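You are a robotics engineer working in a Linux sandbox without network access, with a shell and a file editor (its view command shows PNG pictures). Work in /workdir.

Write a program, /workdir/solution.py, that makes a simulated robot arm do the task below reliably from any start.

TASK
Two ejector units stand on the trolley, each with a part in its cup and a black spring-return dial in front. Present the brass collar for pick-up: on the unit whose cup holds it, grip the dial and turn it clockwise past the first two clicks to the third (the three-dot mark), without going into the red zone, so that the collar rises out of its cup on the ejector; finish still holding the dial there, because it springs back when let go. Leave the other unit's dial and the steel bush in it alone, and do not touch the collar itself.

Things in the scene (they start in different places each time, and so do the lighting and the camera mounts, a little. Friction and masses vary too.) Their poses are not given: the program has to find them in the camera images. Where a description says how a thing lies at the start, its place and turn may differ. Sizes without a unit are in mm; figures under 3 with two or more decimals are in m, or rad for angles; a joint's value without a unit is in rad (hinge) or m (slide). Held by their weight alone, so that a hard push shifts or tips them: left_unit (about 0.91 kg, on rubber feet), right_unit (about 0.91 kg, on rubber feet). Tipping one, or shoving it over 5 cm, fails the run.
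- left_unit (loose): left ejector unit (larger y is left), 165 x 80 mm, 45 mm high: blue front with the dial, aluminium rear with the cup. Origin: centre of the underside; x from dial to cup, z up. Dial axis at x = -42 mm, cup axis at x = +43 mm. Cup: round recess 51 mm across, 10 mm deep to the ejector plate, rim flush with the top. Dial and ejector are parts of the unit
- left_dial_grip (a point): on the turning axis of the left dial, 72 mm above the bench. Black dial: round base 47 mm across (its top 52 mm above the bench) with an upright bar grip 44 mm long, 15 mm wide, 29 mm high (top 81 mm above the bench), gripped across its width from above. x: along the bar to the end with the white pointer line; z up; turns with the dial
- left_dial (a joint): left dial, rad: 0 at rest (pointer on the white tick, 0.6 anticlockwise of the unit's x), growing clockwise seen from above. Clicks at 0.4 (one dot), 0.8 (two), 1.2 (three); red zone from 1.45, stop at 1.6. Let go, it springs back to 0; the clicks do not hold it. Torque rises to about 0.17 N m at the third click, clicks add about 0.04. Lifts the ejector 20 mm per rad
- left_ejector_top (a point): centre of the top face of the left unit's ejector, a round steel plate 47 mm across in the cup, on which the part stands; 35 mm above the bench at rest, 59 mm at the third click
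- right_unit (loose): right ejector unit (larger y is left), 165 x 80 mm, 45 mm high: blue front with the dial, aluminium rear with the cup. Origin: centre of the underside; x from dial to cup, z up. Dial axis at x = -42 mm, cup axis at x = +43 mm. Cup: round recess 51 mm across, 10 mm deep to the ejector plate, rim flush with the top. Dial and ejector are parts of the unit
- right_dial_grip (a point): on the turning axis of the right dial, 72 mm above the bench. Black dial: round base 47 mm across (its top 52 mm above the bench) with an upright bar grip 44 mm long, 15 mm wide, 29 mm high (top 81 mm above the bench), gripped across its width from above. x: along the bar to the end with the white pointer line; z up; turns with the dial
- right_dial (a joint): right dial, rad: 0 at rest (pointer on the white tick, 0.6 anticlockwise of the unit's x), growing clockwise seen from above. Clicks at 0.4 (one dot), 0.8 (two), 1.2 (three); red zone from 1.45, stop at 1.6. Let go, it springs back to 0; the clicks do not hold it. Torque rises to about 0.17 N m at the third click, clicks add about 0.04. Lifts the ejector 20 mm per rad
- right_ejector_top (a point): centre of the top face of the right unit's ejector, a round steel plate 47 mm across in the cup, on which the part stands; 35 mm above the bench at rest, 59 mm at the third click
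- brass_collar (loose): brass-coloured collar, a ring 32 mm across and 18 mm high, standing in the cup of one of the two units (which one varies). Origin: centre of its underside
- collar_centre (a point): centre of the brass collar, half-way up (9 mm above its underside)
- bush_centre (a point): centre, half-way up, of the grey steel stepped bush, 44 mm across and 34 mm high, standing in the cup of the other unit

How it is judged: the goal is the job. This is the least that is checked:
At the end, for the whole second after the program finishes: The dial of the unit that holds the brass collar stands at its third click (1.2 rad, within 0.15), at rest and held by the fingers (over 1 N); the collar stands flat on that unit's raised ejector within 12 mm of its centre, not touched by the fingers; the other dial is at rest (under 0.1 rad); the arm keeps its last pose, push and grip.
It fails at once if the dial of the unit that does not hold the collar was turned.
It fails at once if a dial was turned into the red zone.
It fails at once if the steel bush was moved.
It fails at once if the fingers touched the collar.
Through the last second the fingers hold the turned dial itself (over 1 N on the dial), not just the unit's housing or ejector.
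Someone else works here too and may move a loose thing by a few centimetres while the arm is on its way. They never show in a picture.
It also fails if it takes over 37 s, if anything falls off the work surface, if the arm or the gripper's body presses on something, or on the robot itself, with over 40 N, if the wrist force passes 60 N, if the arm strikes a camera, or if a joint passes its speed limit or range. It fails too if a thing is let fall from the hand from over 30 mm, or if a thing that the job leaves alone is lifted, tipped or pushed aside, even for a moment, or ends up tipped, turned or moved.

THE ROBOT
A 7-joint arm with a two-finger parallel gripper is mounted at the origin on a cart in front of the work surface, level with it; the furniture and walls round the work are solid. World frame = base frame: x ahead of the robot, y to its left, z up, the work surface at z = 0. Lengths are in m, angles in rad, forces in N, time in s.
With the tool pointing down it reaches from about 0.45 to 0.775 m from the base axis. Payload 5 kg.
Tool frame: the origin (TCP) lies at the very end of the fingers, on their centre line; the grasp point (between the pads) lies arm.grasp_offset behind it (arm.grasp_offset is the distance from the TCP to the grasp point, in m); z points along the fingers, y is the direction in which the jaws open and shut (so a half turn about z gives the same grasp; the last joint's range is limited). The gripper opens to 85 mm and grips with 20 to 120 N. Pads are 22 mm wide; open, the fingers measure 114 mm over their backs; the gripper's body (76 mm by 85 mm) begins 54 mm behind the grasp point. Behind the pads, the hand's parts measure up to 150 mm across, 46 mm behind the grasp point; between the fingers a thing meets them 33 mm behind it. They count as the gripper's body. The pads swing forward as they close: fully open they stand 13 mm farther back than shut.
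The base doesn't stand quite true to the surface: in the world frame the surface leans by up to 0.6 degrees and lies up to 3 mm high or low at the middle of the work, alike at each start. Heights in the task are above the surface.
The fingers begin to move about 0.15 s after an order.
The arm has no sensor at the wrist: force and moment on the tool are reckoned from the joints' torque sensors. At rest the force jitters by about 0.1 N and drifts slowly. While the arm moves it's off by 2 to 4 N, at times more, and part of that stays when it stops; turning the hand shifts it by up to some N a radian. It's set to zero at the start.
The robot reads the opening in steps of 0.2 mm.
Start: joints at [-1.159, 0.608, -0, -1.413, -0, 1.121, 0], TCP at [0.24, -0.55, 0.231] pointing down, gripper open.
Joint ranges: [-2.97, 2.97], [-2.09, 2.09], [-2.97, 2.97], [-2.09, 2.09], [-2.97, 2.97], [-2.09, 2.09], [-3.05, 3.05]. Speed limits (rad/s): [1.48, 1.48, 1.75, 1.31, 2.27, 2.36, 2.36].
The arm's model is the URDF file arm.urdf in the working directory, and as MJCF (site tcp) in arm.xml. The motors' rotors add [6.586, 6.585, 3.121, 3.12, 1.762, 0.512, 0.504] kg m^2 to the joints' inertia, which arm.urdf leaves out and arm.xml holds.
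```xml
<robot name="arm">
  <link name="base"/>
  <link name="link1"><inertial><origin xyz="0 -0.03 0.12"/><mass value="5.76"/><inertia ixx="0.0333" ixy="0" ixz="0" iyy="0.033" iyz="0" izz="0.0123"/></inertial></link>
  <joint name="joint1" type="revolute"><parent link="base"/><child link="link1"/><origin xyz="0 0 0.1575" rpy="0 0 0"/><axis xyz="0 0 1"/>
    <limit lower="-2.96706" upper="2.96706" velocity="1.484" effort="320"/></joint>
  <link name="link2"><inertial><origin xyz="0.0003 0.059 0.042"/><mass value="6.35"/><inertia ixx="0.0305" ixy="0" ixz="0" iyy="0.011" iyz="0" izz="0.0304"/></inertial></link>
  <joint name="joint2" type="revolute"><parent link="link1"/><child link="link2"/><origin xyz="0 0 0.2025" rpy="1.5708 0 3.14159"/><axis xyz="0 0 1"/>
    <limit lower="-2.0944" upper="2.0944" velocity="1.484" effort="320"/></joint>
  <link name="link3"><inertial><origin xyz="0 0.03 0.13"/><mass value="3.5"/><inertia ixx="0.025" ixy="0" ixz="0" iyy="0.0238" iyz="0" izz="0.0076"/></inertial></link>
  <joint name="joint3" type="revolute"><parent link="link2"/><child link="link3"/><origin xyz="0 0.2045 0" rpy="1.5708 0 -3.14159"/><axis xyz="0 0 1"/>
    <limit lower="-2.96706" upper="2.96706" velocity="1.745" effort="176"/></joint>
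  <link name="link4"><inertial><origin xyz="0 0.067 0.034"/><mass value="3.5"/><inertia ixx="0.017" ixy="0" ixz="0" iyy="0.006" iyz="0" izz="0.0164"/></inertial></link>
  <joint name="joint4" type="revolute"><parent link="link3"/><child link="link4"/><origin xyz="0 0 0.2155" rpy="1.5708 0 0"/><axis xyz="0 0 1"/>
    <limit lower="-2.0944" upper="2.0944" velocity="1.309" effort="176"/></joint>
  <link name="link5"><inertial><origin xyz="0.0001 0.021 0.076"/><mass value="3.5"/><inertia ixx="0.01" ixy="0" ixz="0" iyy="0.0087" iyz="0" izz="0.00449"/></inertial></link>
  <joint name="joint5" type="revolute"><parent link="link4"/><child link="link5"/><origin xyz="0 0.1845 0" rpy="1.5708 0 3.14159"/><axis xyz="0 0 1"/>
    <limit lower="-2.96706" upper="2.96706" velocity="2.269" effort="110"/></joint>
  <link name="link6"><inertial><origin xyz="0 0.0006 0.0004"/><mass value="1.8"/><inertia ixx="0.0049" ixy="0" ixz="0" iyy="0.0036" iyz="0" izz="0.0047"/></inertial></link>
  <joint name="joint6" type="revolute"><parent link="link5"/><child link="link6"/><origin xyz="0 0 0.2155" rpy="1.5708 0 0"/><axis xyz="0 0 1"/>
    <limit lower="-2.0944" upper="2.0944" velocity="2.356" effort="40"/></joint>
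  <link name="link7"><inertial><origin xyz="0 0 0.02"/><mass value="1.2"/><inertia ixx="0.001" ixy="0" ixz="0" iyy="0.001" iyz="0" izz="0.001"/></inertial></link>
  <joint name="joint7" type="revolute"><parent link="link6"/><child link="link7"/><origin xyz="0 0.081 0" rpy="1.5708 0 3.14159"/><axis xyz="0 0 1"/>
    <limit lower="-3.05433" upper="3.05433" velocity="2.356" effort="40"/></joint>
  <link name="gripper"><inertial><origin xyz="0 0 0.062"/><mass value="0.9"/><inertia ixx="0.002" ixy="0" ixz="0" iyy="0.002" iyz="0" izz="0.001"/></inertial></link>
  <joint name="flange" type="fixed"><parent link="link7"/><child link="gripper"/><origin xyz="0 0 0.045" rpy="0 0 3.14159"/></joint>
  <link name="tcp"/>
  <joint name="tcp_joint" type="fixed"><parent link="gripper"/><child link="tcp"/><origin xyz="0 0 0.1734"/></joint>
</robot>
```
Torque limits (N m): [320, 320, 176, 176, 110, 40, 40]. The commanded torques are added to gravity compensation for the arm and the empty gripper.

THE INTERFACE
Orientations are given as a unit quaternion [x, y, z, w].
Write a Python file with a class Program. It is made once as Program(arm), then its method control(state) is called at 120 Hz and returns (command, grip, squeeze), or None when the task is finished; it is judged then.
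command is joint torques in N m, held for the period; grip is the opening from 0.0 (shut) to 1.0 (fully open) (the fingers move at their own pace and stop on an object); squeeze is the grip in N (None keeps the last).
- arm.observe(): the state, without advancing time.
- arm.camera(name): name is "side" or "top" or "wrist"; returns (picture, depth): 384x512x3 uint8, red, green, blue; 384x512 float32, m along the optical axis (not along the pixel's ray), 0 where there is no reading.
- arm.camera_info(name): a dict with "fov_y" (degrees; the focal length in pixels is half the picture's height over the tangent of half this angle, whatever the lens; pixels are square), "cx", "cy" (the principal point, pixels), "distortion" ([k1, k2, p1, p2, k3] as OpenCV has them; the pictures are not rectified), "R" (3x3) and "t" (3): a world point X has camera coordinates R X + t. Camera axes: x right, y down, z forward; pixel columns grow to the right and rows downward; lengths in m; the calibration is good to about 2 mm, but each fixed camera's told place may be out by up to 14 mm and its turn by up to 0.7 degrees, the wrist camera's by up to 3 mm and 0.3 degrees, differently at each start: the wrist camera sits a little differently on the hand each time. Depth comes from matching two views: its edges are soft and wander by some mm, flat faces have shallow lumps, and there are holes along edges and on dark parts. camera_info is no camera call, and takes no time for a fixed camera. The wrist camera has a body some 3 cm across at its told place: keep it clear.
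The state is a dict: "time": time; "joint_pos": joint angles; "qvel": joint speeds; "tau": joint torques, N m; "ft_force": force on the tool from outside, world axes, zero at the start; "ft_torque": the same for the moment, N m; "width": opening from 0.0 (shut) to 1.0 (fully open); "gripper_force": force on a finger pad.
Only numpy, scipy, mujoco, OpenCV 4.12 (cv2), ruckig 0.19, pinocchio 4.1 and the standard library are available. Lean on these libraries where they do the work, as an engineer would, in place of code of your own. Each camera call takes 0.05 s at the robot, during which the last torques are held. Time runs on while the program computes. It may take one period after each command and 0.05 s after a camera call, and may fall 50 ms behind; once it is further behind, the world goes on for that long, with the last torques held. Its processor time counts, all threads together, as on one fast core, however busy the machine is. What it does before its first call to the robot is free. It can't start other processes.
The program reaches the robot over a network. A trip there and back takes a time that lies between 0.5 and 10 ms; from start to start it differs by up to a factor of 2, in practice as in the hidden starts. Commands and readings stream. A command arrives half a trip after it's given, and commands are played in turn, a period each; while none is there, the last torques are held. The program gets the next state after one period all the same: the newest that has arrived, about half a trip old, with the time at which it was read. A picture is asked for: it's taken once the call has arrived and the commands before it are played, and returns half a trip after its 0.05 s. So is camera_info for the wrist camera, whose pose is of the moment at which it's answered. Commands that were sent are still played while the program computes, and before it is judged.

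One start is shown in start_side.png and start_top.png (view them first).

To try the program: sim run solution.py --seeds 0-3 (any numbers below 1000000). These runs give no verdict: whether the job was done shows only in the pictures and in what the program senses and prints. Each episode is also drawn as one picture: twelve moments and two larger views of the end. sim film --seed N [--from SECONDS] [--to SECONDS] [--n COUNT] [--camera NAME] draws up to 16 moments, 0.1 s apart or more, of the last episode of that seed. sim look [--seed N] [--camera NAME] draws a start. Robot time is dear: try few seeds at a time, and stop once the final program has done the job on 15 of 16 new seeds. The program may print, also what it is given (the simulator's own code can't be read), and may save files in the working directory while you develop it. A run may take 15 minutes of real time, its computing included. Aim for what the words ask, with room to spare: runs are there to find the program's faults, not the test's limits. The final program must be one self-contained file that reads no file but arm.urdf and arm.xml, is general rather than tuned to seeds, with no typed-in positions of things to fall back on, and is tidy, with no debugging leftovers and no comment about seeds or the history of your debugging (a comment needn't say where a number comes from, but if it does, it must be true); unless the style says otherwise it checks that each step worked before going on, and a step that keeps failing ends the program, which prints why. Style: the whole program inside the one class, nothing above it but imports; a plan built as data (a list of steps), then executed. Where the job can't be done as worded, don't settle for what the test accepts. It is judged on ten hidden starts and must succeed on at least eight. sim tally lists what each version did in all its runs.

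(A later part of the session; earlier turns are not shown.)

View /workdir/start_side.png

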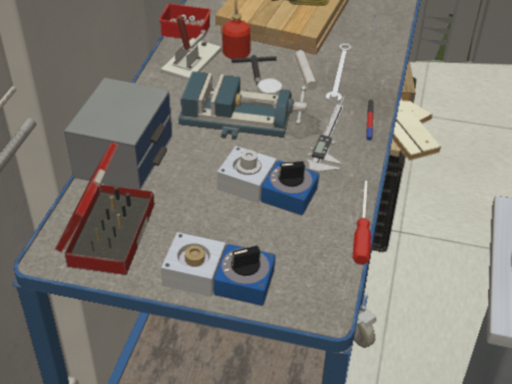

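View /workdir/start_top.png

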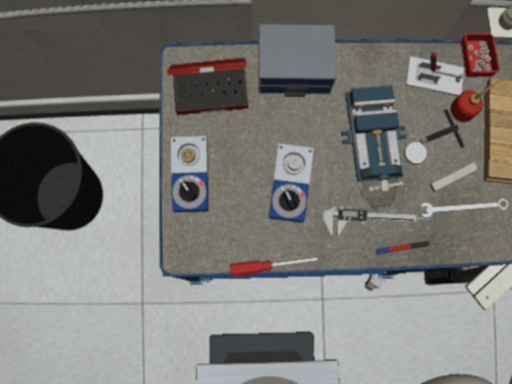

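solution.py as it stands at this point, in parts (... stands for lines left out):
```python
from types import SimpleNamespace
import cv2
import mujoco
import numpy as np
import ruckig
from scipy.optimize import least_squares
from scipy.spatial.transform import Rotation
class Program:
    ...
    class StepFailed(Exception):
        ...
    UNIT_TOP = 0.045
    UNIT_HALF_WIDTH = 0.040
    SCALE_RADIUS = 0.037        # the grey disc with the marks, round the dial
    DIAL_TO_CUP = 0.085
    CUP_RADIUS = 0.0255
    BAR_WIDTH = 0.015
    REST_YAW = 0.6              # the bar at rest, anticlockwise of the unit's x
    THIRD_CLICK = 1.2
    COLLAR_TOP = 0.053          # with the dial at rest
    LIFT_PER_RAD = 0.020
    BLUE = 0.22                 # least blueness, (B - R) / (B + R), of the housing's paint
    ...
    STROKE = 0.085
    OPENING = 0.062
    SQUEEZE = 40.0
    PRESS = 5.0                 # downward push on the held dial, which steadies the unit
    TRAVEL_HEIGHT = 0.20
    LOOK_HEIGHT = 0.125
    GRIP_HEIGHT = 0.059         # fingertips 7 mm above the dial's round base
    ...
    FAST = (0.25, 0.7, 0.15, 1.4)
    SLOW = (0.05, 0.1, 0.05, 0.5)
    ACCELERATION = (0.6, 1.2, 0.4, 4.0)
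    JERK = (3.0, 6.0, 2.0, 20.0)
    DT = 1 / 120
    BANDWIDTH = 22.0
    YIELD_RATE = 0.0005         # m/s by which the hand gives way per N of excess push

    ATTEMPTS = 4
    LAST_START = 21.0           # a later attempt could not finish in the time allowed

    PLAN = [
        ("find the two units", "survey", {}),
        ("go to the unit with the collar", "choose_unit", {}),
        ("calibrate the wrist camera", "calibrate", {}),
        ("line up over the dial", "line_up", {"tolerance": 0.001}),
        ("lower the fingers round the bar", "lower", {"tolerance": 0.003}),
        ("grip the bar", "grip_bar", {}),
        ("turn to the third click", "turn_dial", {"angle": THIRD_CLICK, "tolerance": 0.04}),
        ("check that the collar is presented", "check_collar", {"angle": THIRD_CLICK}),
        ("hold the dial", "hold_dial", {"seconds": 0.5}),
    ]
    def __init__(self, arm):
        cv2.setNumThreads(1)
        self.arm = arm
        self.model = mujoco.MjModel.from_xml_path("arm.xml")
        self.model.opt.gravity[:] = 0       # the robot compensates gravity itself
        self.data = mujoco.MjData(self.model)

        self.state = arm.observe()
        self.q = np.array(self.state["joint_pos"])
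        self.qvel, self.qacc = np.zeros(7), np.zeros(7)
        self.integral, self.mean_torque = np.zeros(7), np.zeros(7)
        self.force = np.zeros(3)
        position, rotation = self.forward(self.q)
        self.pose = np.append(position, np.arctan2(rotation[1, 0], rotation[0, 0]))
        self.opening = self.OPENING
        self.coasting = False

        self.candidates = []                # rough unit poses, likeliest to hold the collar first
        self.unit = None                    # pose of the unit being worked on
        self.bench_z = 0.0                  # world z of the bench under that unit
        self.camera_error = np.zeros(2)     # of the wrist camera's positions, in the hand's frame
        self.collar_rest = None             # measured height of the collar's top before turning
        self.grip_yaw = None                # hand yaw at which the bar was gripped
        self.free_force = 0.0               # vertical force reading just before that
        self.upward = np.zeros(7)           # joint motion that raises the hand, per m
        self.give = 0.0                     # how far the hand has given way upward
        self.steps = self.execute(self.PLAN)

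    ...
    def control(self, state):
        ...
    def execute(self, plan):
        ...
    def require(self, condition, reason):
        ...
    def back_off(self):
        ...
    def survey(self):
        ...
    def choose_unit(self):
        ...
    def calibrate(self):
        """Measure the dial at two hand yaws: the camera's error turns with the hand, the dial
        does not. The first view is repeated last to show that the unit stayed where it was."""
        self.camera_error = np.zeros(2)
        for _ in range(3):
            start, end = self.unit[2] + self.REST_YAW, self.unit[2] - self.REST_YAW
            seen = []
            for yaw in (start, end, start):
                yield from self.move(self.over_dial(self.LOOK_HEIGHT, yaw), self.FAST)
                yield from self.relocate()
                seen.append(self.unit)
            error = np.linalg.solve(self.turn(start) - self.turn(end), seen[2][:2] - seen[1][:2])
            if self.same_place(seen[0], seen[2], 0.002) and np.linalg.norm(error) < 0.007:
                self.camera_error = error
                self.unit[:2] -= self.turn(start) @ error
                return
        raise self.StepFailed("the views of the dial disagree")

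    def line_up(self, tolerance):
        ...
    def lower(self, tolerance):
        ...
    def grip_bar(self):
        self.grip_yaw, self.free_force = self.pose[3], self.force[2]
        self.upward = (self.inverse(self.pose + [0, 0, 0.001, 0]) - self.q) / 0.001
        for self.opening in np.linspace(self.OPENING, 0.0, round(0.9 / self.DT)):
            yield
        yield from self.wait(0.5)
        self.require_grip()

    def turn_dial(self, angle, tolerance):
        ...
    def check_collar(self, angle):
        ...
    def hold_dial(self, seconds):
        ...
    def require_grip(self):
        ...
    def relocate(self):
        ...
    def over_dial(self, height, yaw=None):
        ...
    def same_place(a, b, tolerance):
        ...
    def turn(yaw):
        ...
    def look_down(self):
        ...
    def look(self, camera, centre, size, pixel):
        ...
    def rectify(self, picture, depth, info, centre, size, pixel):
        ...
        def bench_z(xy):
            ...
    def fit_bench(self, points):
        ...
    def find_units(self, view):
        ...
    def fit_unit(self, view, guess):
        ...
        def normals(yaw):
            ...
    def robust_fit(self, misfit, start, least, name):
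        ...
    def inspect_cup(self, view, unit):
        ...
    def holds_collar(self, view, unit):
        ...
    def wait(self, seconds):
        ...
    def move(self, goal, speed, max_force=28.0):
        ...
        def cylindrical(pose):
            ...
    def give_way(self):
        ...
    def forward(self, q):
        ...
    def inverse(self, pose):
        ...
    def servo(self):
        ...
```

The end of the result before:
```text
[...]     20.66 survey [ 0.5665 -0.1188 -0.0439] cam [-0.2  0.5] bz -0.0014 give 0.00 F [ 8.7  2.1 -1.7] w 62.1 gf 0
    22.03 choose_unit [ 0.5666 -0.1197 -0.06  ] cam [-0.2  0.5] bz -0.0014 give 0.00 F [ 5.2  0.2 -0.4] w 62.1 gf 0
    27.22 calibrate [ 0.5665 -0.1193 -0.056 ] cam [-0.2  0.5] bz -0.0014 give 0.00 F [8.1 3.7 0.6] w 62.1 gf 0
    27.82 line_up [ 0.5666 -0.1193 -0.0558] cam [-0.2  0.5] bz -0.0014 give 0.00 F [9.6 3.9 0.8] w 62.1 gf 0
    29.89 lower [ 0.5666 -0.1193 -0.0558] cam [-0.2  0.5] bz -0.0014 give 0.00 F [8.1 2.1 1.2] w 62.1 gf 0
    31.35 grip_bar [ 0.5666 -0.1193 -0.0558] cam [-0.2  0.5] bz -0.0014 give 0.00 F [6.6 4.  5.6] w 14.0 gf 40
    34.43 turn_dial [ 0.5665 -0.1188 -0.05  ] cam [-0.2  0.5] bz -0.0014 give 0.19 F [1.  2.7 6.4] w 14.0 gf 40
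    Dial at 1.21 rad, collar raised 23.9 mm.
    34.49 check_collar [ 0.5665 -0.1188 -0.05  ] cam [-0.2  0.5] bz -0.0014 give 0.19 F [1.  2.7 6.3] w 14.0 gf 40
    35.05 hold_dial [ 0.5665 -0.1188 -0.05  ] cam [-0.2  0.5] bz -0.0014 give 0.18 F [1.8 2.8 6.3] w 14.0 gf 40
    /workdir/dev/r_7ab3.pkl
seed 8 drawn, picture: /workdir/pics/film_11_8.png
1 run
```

```bash
cd /workdir; cat > ed.py <<'E'
s=open('solution.py').read()
def rep(a,b,n=1):
    global s
    assert s.count(a)==n,(a,s.count(a)); s=s.replace(a,b)
rep("""        self.camera_error = np.zeros(2)
        for _""","""        if self.calibrated:
            return
        for _""")
rep("self.camera_error = error\n","self.camera_error, self.calibrated = error, True\n")
rep("        self.collar_rest = None ","        self.calibrated = False\n        self.collar_rest = None ")
rep("""        for self.opening in np.linspace(self.OPENING, 0.0, round(0.9 / self.DT)):
""","""        for opening in np.linspace(self.OPENING, 0.0, round(0.9 / self.DT)):
            self.opening = opening
""")
rep("LAST_START = 21.0           # a later attempt could not finish in the time allowed","LAST_START = 25.0           # a later attempt would risk overrunning the time allowed")
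open('solution.py','w').write(s)
E
python ed.py; awk 'length>100' solution.py; sed -n 1,215p solution.py; sim run solution.py --seeds 100-107
```

```text
from types import SimpleNamespace

import cv2
import mujoco
import numpy as np
import ruckig
from scipy.optimize import least_squares
from scipy.spatial.transform import Rotation


class Program:
    """Turns the dial of the unit with the brass collar to its third click and holds it there.

    The job is the list PLAN. Each step is a generator that yields once per control period and
    raises StepFailed if its check fails; the arm then backs off and starts the plan afresh.
    A hand pose is [x, y, z, yaw] of the TCP, pointing down. A unit pose is [x, y, yaw], with
    x, y on the dial's axis. Heights are above the bench. Units are m, rad, N and s.
    """

    class StepFailed(Exception):
        """A step did not have the effect it should have."""

    # The units and parts.
    UNIT_TOP = 0.045
    UNIT_HALF_WIDTH = 0.040
    SCALE_RADIUS = 0.037        # the grey disc with the marks, round the dial
    DIAL_TO_CUP = 0.085
    CUP_RADIUS = 0.0255
    BAR_WIDTH = 0.015
    REST_YAW = 0.6              # the bar at rest, anticlockwise of the unit's x
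    THIRD_CLICK = 1.2
    COLLAR_TOP = 0.053          # with the dial at rest
    LIFT_PER_RAD = 0.020
    BLUE = 0.22                 # least blueness, (B - R) / (B + R), of the housing's paint

    # The hand.
    STROKE = 0.085
    OPENING = 0.062
    SQUEEZE = 40.0
    PRESS = 5.0                 # downward push on the held dial, which steadies the unit
    TRAVEL_HEIGHT = 0.20
    LOOK_HEIGHT = 0.125
    GRIP_HEIGHT = 0.059         # fingertips 7 mm above the dial's round base

    # Motion: speed limits for [radius, azimuth, height, yaw], and the joint servo.
    FAST = (0.25, 0.7, 0.15, 1.4)
    SLOW = (0.05, 0.1, 0.05, 0.5)
    ACCELERATION = (0.6, 1.2, 0.4, 4.0)
    JERK = (3.0, 6.0, 2.0, 20.0)
    DT = 1 / 120
    BANDWIDTH = 22.0
    YIELD_RATE = 0.0005         # m/s by which the hand gives way per N of excess push

    ATTEMPTS = 4
    LAST_START = 25.0           # a later attempt would risk overrunning the time allowed

    PLAN = [
        ("find the two units", "survey", {}),
        ("go to the unit with the collar", "choose_unit", {}),
        ("calibrate the wrist camera", "calibrate", {}),
        ("line up over the dial", "line_up", {"tolerance": 0.001}),
        ("lower the fingers round the bar", "lower", {"tolerance": 0.003}),
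        ("grip the bar", "grip_bar", {}),
        ("turn to the third click", "turn_dial", {"angle": THIRD_CLICK, "tolerance": 0.04}),
        ("check that the collar is presented", "check_collar", {"angle": THIRD_CLICK}),
        ("hold the dial", "hold_dial", {"seconds": 0.5}),
    ]

    def __init__(self, arm):
        cv2.setNumThreads(1)
        self.arm = arm
        self.model = mujoco.MjModel.from_xml_path("arm.xml")
        self.model.opt.gravity[:] = 0       # the robot compensates gravity itself
        self.data = mujoco.MjData(self.model)

        self.state = arm.observe()
        self.q = np.array(self.state["joint_pos"])
        self.qvel, self.qacc = np.zeros(7), np.zeros(7)
        self.integral, self.mean_torque = np.zeros(7), np.zeros(7)
        self.force = np.zeros(3)
        position, rotation = self.forward(self.q)
        self.pose = np.append(position, np.arctan2(rotation[1, 0], rotation[0, 0]))
        self.opening = self.OPENING
        self.coasting = False

        self.candidates = []                # rough unit poses, likeliest to hold the collar first
        self.unit = None                    # pose of the unit being worked on
        self.bench_z = 0.0                  # world z of the bench under that unit
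        self.camera_error = np.zeros(2)     # of the wrist camera's positions, in the hand's frame
        self.calibrated = False
        self.collar_rest = None             # measured height of the collar's top before turning
        self.grip_yaw = None                # hand yaw at which the bar was gripped
        self.free_force = 0.0               # vertical force reading just before that
        self.upward = np.zeros(7)           # joint motion that raises the hand, per m
        self.give = 0.0                     # how far the hand has given way upward
        self.steps = self.execute(self.PLAN)

    # ------------------------------------------------------------------ execution

    def control(self, state):
        self.state = state
        self.force += 0.2 * (state["ft_force"] - self.force)
        try:
            next(self.steps)
        except StopIteration:
            return None
        self.give_way()
        return self.servo(), self.opening / self.STROKE, self.SQUEEZE

    def execute(self, plan):
        for attempt in range(1, self.ATTEMPTS + 1):
            try:
                for title, step, arguments in plan:
                    yield from getattr(self, step)(**arguments)
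                return
            except self.StepFailed as reason:
                print(f"Attempt {attempt}, {self.state['time']:.1f} s: could not {title}: {reason}")
            yield from self.back_off()
            if self.state["time"] > self.LAST_START:
                break
        print("Giving up: the job is not done.")

    def require(self, condition, reason):
        if not condition:
            raise self.StepFailed(reason)

    def back_off(self):
        """Ease the dial back to rest if it is held, let go and rise clear."""
        if self.grip_yaw is not None:
            yield from self.move([*self.pose[:3], self.grip_yaw], self.SLOW, max_force=None)
            self.grip_yaw = None
            self.opening = self.OPENING
            yield from self.wait(0.7)
        x, y, z, yaw = self.pose
        yield from self.move([x, y, max(z, self.TRAVEL_HEIGHT), yaw], self.FAST, max_force=None)

    # ------------------------------------------------------------------ steps

    def survey(self):
        """Find the units from above. Once found, the arm hides them, so they are remembered."""
        if len(self.candidates) == 2:
            return
        view = yield from self.look("top", centre=(0.55, 0.0), size=(0.6, 1.2), pixel=0.002)
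        self.candidates = sorted(self.find_units(view),
                                 key=lambda unit: -self.inspect_cup(view, unit).brass)
        self.require(len(self.candidates) == 2, f"{len(self.candidates)} units seen")

    def choose_unit(self):
        """Visit the units until a close look shows a part of the collar's colour and height."""
        for index, rough in enumerate(self.candidates):
            yield from self.move([*rough[:2], self.TRAVEL_HEIGHT, rough[2]], self.FAST)
            view = yield from self.look_down()
            for unit in self.find_units(view):
                if self.holds_collar(view, unit):
                    self.unit = self.candidates[index] = unit
                    self.bench_z = view.bench_z(unit[:2])
                    return
        raise self.StepFailed("no brass collar seen in either cup")

    def calibrate(self):
        """Measure the dial at two hand yaws: the camera's error turns with the hand, the dial
        does not. The first view is repeated last to show that the unit stayed where it was."""
        if self.calibrated:
            return
        for _ in range(3):
            start, end = self.unit[2] + self.REST_YAW, self.unit[2] - self.REST_YAW
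            seen = []
            for yaw in (start, end, start):
                yield from self.move(self.over_dial(self.LOOK_HEIGHT, yaw), self.FAST)
                yield from self.relocate()
                seen.append(self.unit)
            error = np.linalg.solve(self.turn(start) - self.turn(end), seen[2][:2] - seen[1][:2])
            if self.same_place(seen[0], seen[2], 0.002) and np.linalg.norm(error) < 0.007:
                self.camera_error, self.calibrated = error, True
                self.unit[:2] -= self.turn(start) @ error
                return
        raise self.StepFailed("the views of the dial disagree")

    def line_up(self, tolerance):
        for _ in range(4):
            aim = self.unit
            yield from self.move(self.over_dial(self.LOOK_HEIGHT), self.FAST)
            yield from self.relocate()
            if self.same_place(aim, self.unit, tolerance):
                return
        raise self.StepFailed("the unit does not stay put")

    def lower(self, tolerance):
        yield from self.move(self.over_dial(self.GRIP_HEIGHT), self.SLOW, max_force=12.0)
        view = yield from self.look_down()
        self.require(self.same_place(self.fit_unit(view, self.unit), self.unit, tolerance),
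                     "the unit has moved")
        self.collar_rest = self.inspect_cup(view, self.unit).top

    def grip_bar(self):
        self.grip_yaw, self.free_force = self.pose[3], self.force[2]
        self.upward = (self.inverse(self.pose + [0, 0, 0.001, 0]) - self.q) / 0.001
        for opening in np.linspace(self.OPENING, 0.0, round(0.9 / self.DT)):
            self.opening = opening
            yield
        yield from self.wait(0.5)
        self.require_grip()

    def turn_dial(self, angle, tolerance):
        """Turn, then measure the hand against the housing, which may have crept, and trim."""
        for _ in range(3):
            yaw = self.unit[2] + self.REST_YAW - angle
            yield from self.move([*self.pose[:3], yaw], self.SLOW)
            self.require_grip()
            view = yield from self.look_down()
            self.unit = self.fit_unit(view, self.unit)
            reached = self.unit[2] + self.REST_YAW - self.pose[3]
            if abs(reached - angle) < tolerance:
                return
            self.require(abs(reached - angle) < 0.2, "the housing turned with the dial")
seed 100: ran (17.11 s)
  peaks (forces smoothed over 0.04 s; joint_speed as a share of its limit): {'wrist_N': 13.66, 'joint_speed': 0.59}
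  printed:
    Dial at 1.21 rad, collar raised 24.1 mm.
seed 101: ran (17.01 s)
  peaks (forces smoothed over 0.04 s; joint_speed as a share of its limit): {'wrist_N': 8.01, 'joint_speed': 0.59}
  printed:
    Dial at 1.21 rad, collar raised 24.0 mm.
seed 102: ran (17.46 s)
  peaks (forces smoothed over 0.04 s; joint_speed as a share of its limit): {'wrist_N': 10.44, 'joint_speed': 0.6}
  printed:
    Dial at 1.21 rad, collar raised 23.9 mm.
seed 103: ran (17.23 s)
  peaks (forces smoothed over 0.04 s; joint_speed as a share of its limit): {'wrist_N': 9.63, 'joint_speed': 0.59}
  printed:
    Dial at 1.21 rad, collar raised 24.1 mm.
seed 104: ran (17.01 s)
  peaks (forces smoothed over 0.04 s; joint_speed as a share of its limit): {'wrist_N': 8.64, 'joint_speed': 0.59}
  printed:
    Dial at 1.20 rad, collar raised 24.0 mm.
seed 105: ran (17.01 s)
  peaks (forces smoothed over 0.04 s; joint_speed as a share of its limit): {'wrist_N': 14.09, 'joint_speed': 0.59}
  printed:
    Dial at 1.21 rad, collar raised 24.0 mm.
seed 106: ran (16.87 s)
  peaks (forces smoothed over 0.04 s; joint_speed as a share of its limit): {'wrist_N': 9.81, 'joint_speed': 0.59}
  printed:
    Dial at 1.21 rad, collar raised 24.3 mm.
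seed 107: ran (16.78 s)
  peaks (forces smoothed over 0.04 s; joint_speed as a share of its limit): {'wrist_N': 8.16, 'joint_speed': 0.59}
  printed:
    Dial at 1.21 rad, collar raised 23.9 mm.
seed 100 drawn, picture: /workdir/pics/film_19_100.png
seed 101 drawn, picture: /workdir/pics/film_19_101.png
seed 102 drawn, picture: /workdir/pics/film_19_102.png
seed 103 drawn, picture: /workdir/pics/film_19_103.png
seed 104 drawn, picture: /workdir/pics/film_19_104.png
seed 105 drawn, picture: /workdir/pics/film_19_105.png
seed 106 drawn, picture: /workdir/pics/film_19_106.png
seed 107 drawn, picture: /workdir/pics/film_19_107.png
8 run
```

```bash
cd /workdir; sim run solution.py --seeds 108-115 | grep -v -e printed; python -c "
import cv2,numpy as np,glob
a=[cv2.imread(glob.glob(f'pics/film_*_{s}.png')[0]) for s in range(100,116)]
e=[cv2.resize(x[675:],(660,250),interpolation=cv2.INTER_AREA) for x in a]+[np.zeros((250,660,3),'u1')]*2
cv2.imwrite('m.png',np.vstack([np.hstack(e[k:k+3]) for k in range(0,18,3)]))
e=[cv2.resize(np.hstack([x[90:225,:300],x[540:675,900:]]),None,fx=1.5,fy=1.5) for x in a]
cv2.imwrite('m2.png',np.vstack([np.hstack(e[k:k+2]) for k in range(0,16,2)]))"; sim tally solution.py
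```

View /workdir/m.png

View /workdir/m2.png

```text
seed 108: ran (17.09 s)
  peaks (forces smoothed over 0.04 s; joint_speed as a share of its limit): {'wrist_N': 9.6, 'joint_speed': 0.59}
    Dial at 1.20 rad, collar raised 23.9 mm.
seed 109: ran (17.47 s)
  peaks (forces smoothed over 0.04 s; joint_speed as a share of its limit): {'wrist_N': 9.12, 'joint_speed': 0.59}
    Dial at 1.21 rad, collar raised 24.1 mm.
seed 110: ran (17.15 s)
  peaks (forces smoothed over 0.04 s; joint_speed as a share of its limit): {'wrist_N': 7.79, 'joint_speed': 0.59}
    Dial at 1.21 rad, collar raised 24.1 mm.
seed 111: ran (17.67 s)
  peaks (forces smoothed over 0.04 s; joint_speed as a share of its limit): {'wrist_N': 12.87, 'joint_speed': 0.59}
    Dial at 1.21 rad, collar raised 24.0 mm.
seed 112: ran (17.77 s)
  peaks (forces smoothed over 0.04 s; joint_speed as a share of its limit): {'wrist_N': 9.48, 'joint_speed': 0.59}
    Dial at 1.21 rad, collar raised 24.0 mm.
seed 113: ran (17.57 s)
  peaks (forces smoothed over 0.04 s; joint_speed as a share of its limit): {'wrist_N': 10.65, 'joint_speed': 0.6}
    Dial at 1.21 rad, collar raised 24.2 mm.
seed 114: ran (17.35 s)
  peaks (forces smoothed over 0.04 s; joint_speed as a share of its limit): {'wrist_N': 8.26, 'joint_speed': 0.59}
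    Dial at 1.22 rad, collar raised 24.1 mm.
seed 115: ran (17.33 s)
  peaks (forces smoothed over 0.04 s; joint_speed as a share of its limit): {'wrist_N': 7.41, 'joint_speed': 0.6}
    Dial at 1.21 rad, collar raised 24.0 mm.
seed 108 drawn, picture: /workdir/pics/film_27_108.png
seed 109 drawn, picture: /workdir/pics/film_27_109.png
seed 110 drawn, picture: /workdir/pics/film_27_110.png
seed 111 drawn, picture: /workdir/pics/film_27_111.png
seed 112 drawn, picture: /workdir/pics/film_27_112.png
seed 113 drawn, picture: /workdir/pics/film_27_113.png
seed 114 drawn, picture: /workdir/pics/film_27_114.png
seed 115 drawn, picture: /workdir/pics/film_27_115.png
8 run
version 1, probe0.py: 1 runs, on seeds 1; peak wrist force 0 N, highest fall 0 mm, largest shift of a thing to be left alone 0 mm
version 2, probe1.py: 1 runs, on seeds 1; peak wrist force 2 N, highest fall 0 mm, largest shift of a thing to be left alone 0 mm
version 3, dbg.py: 3 runs, on seeds 0-2; peak wrist force 26 N, highest fall 0 mm, largest shift of a thing to be left alone 0 mm
version 4, dbg.py: 4 runs, on seeds 3-6; peak wrist force 12 N, highest fall 0 mm, largest shift of a thing to be left alone 0 mm
version 5, inj0.py: 1 runs, on seeds 7; peak wrist force 24 N, highest fall 0 mm, largest shift of a thing to be left alone 0 mm
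version 6, inj1.py: 1 runs, on seeds 8; peak wrist force 13 N, highest fall 0 mm, largest shift of a thing to be left alone 0 mm
version 7, solution.py as it stands: 16 runs, on seeds 100-115; peak wrist force 14 N, highest fall 0 mm, largest shift of a thing to be left alone 0 mm
```

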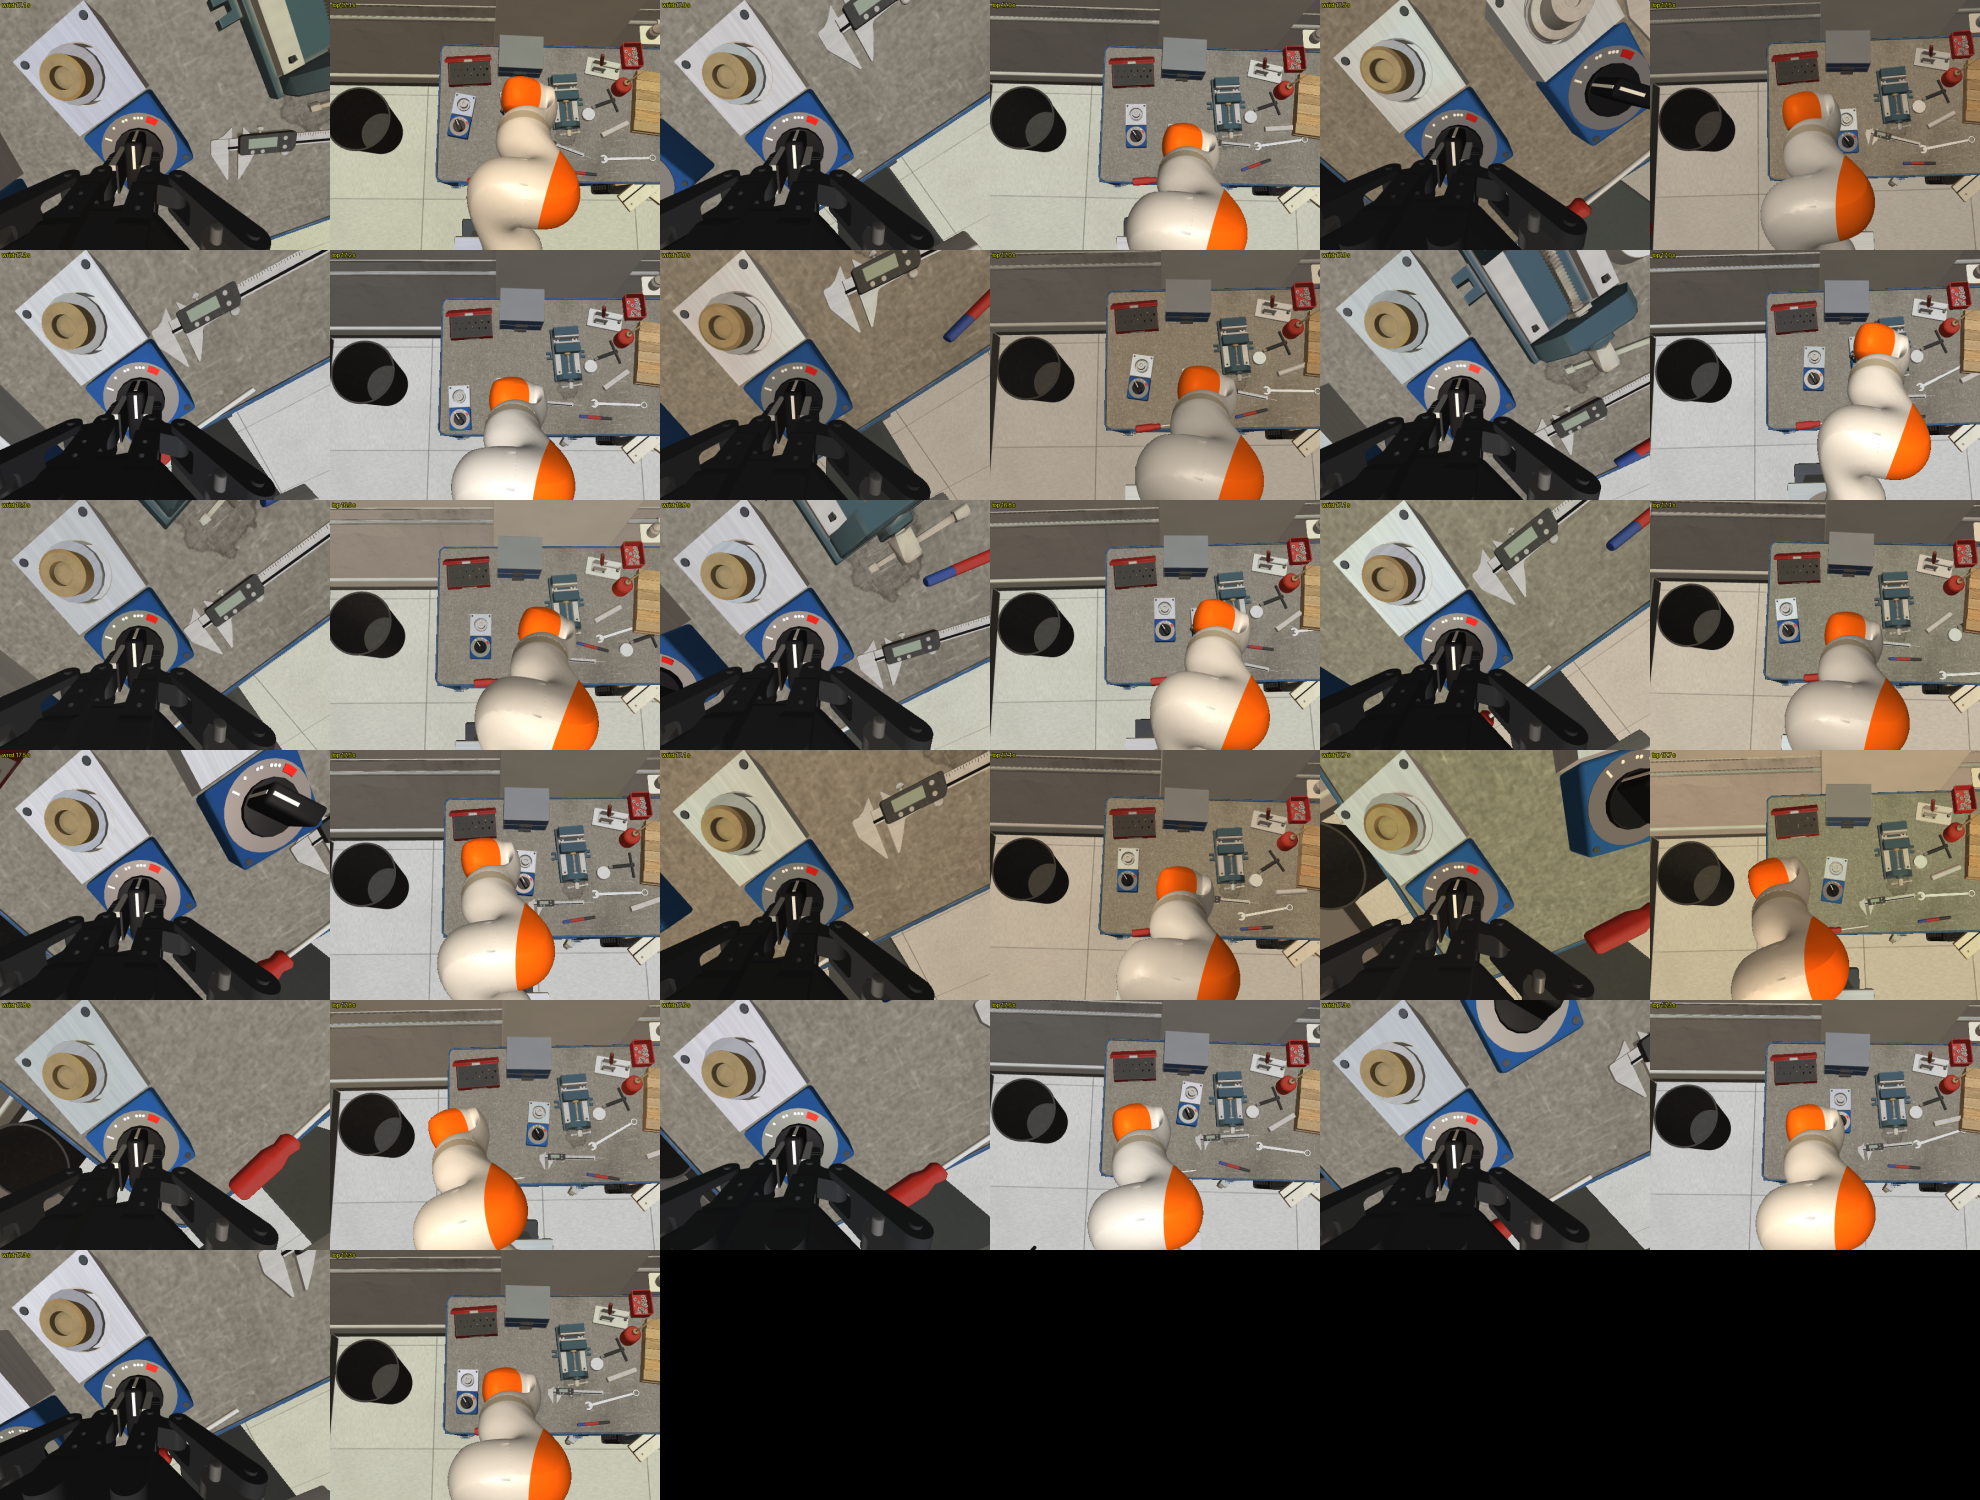

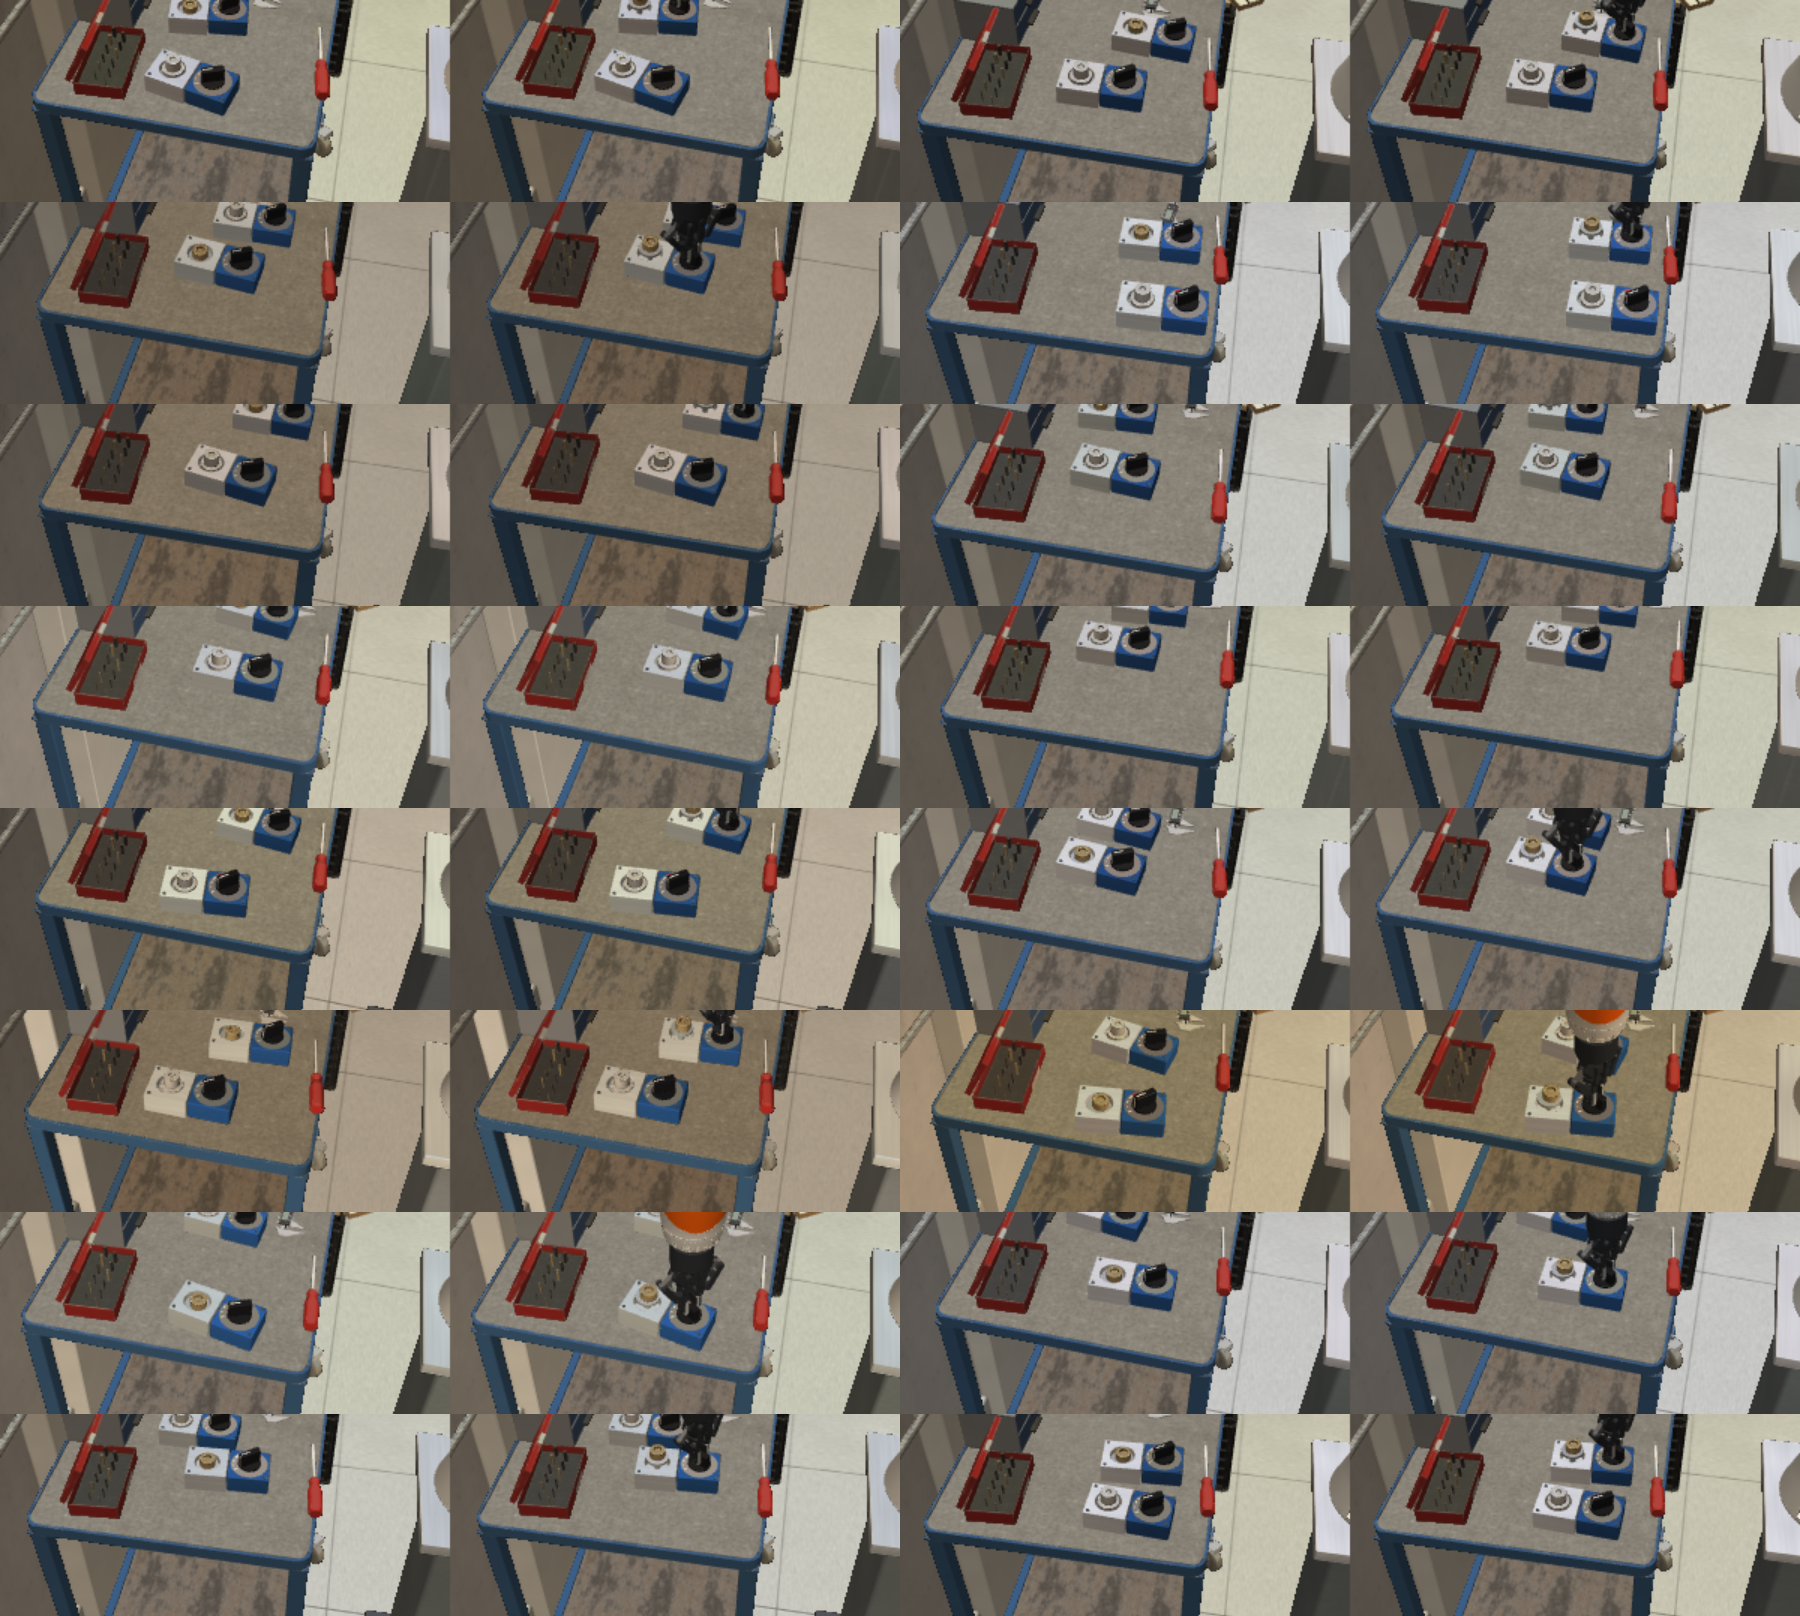

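```bash
cd /workdir; mv probe?.py v?.py off.py ed.py lg.py dbg.py inj* tail.txt m.png m2.png dev/; rm -rf __pycache__; ls; sim tally solution.py | tail -1
```

```text
arm.urdf
arm.xml
dev
pics
solution.py
start_side.png
start_top.png
version 7, solution.py as it stands: 16 runs, on seeds 100-115; peak wrist force 14 N, highest fall 0 mm, largest shift of a thing to be left alone 0 mm
```

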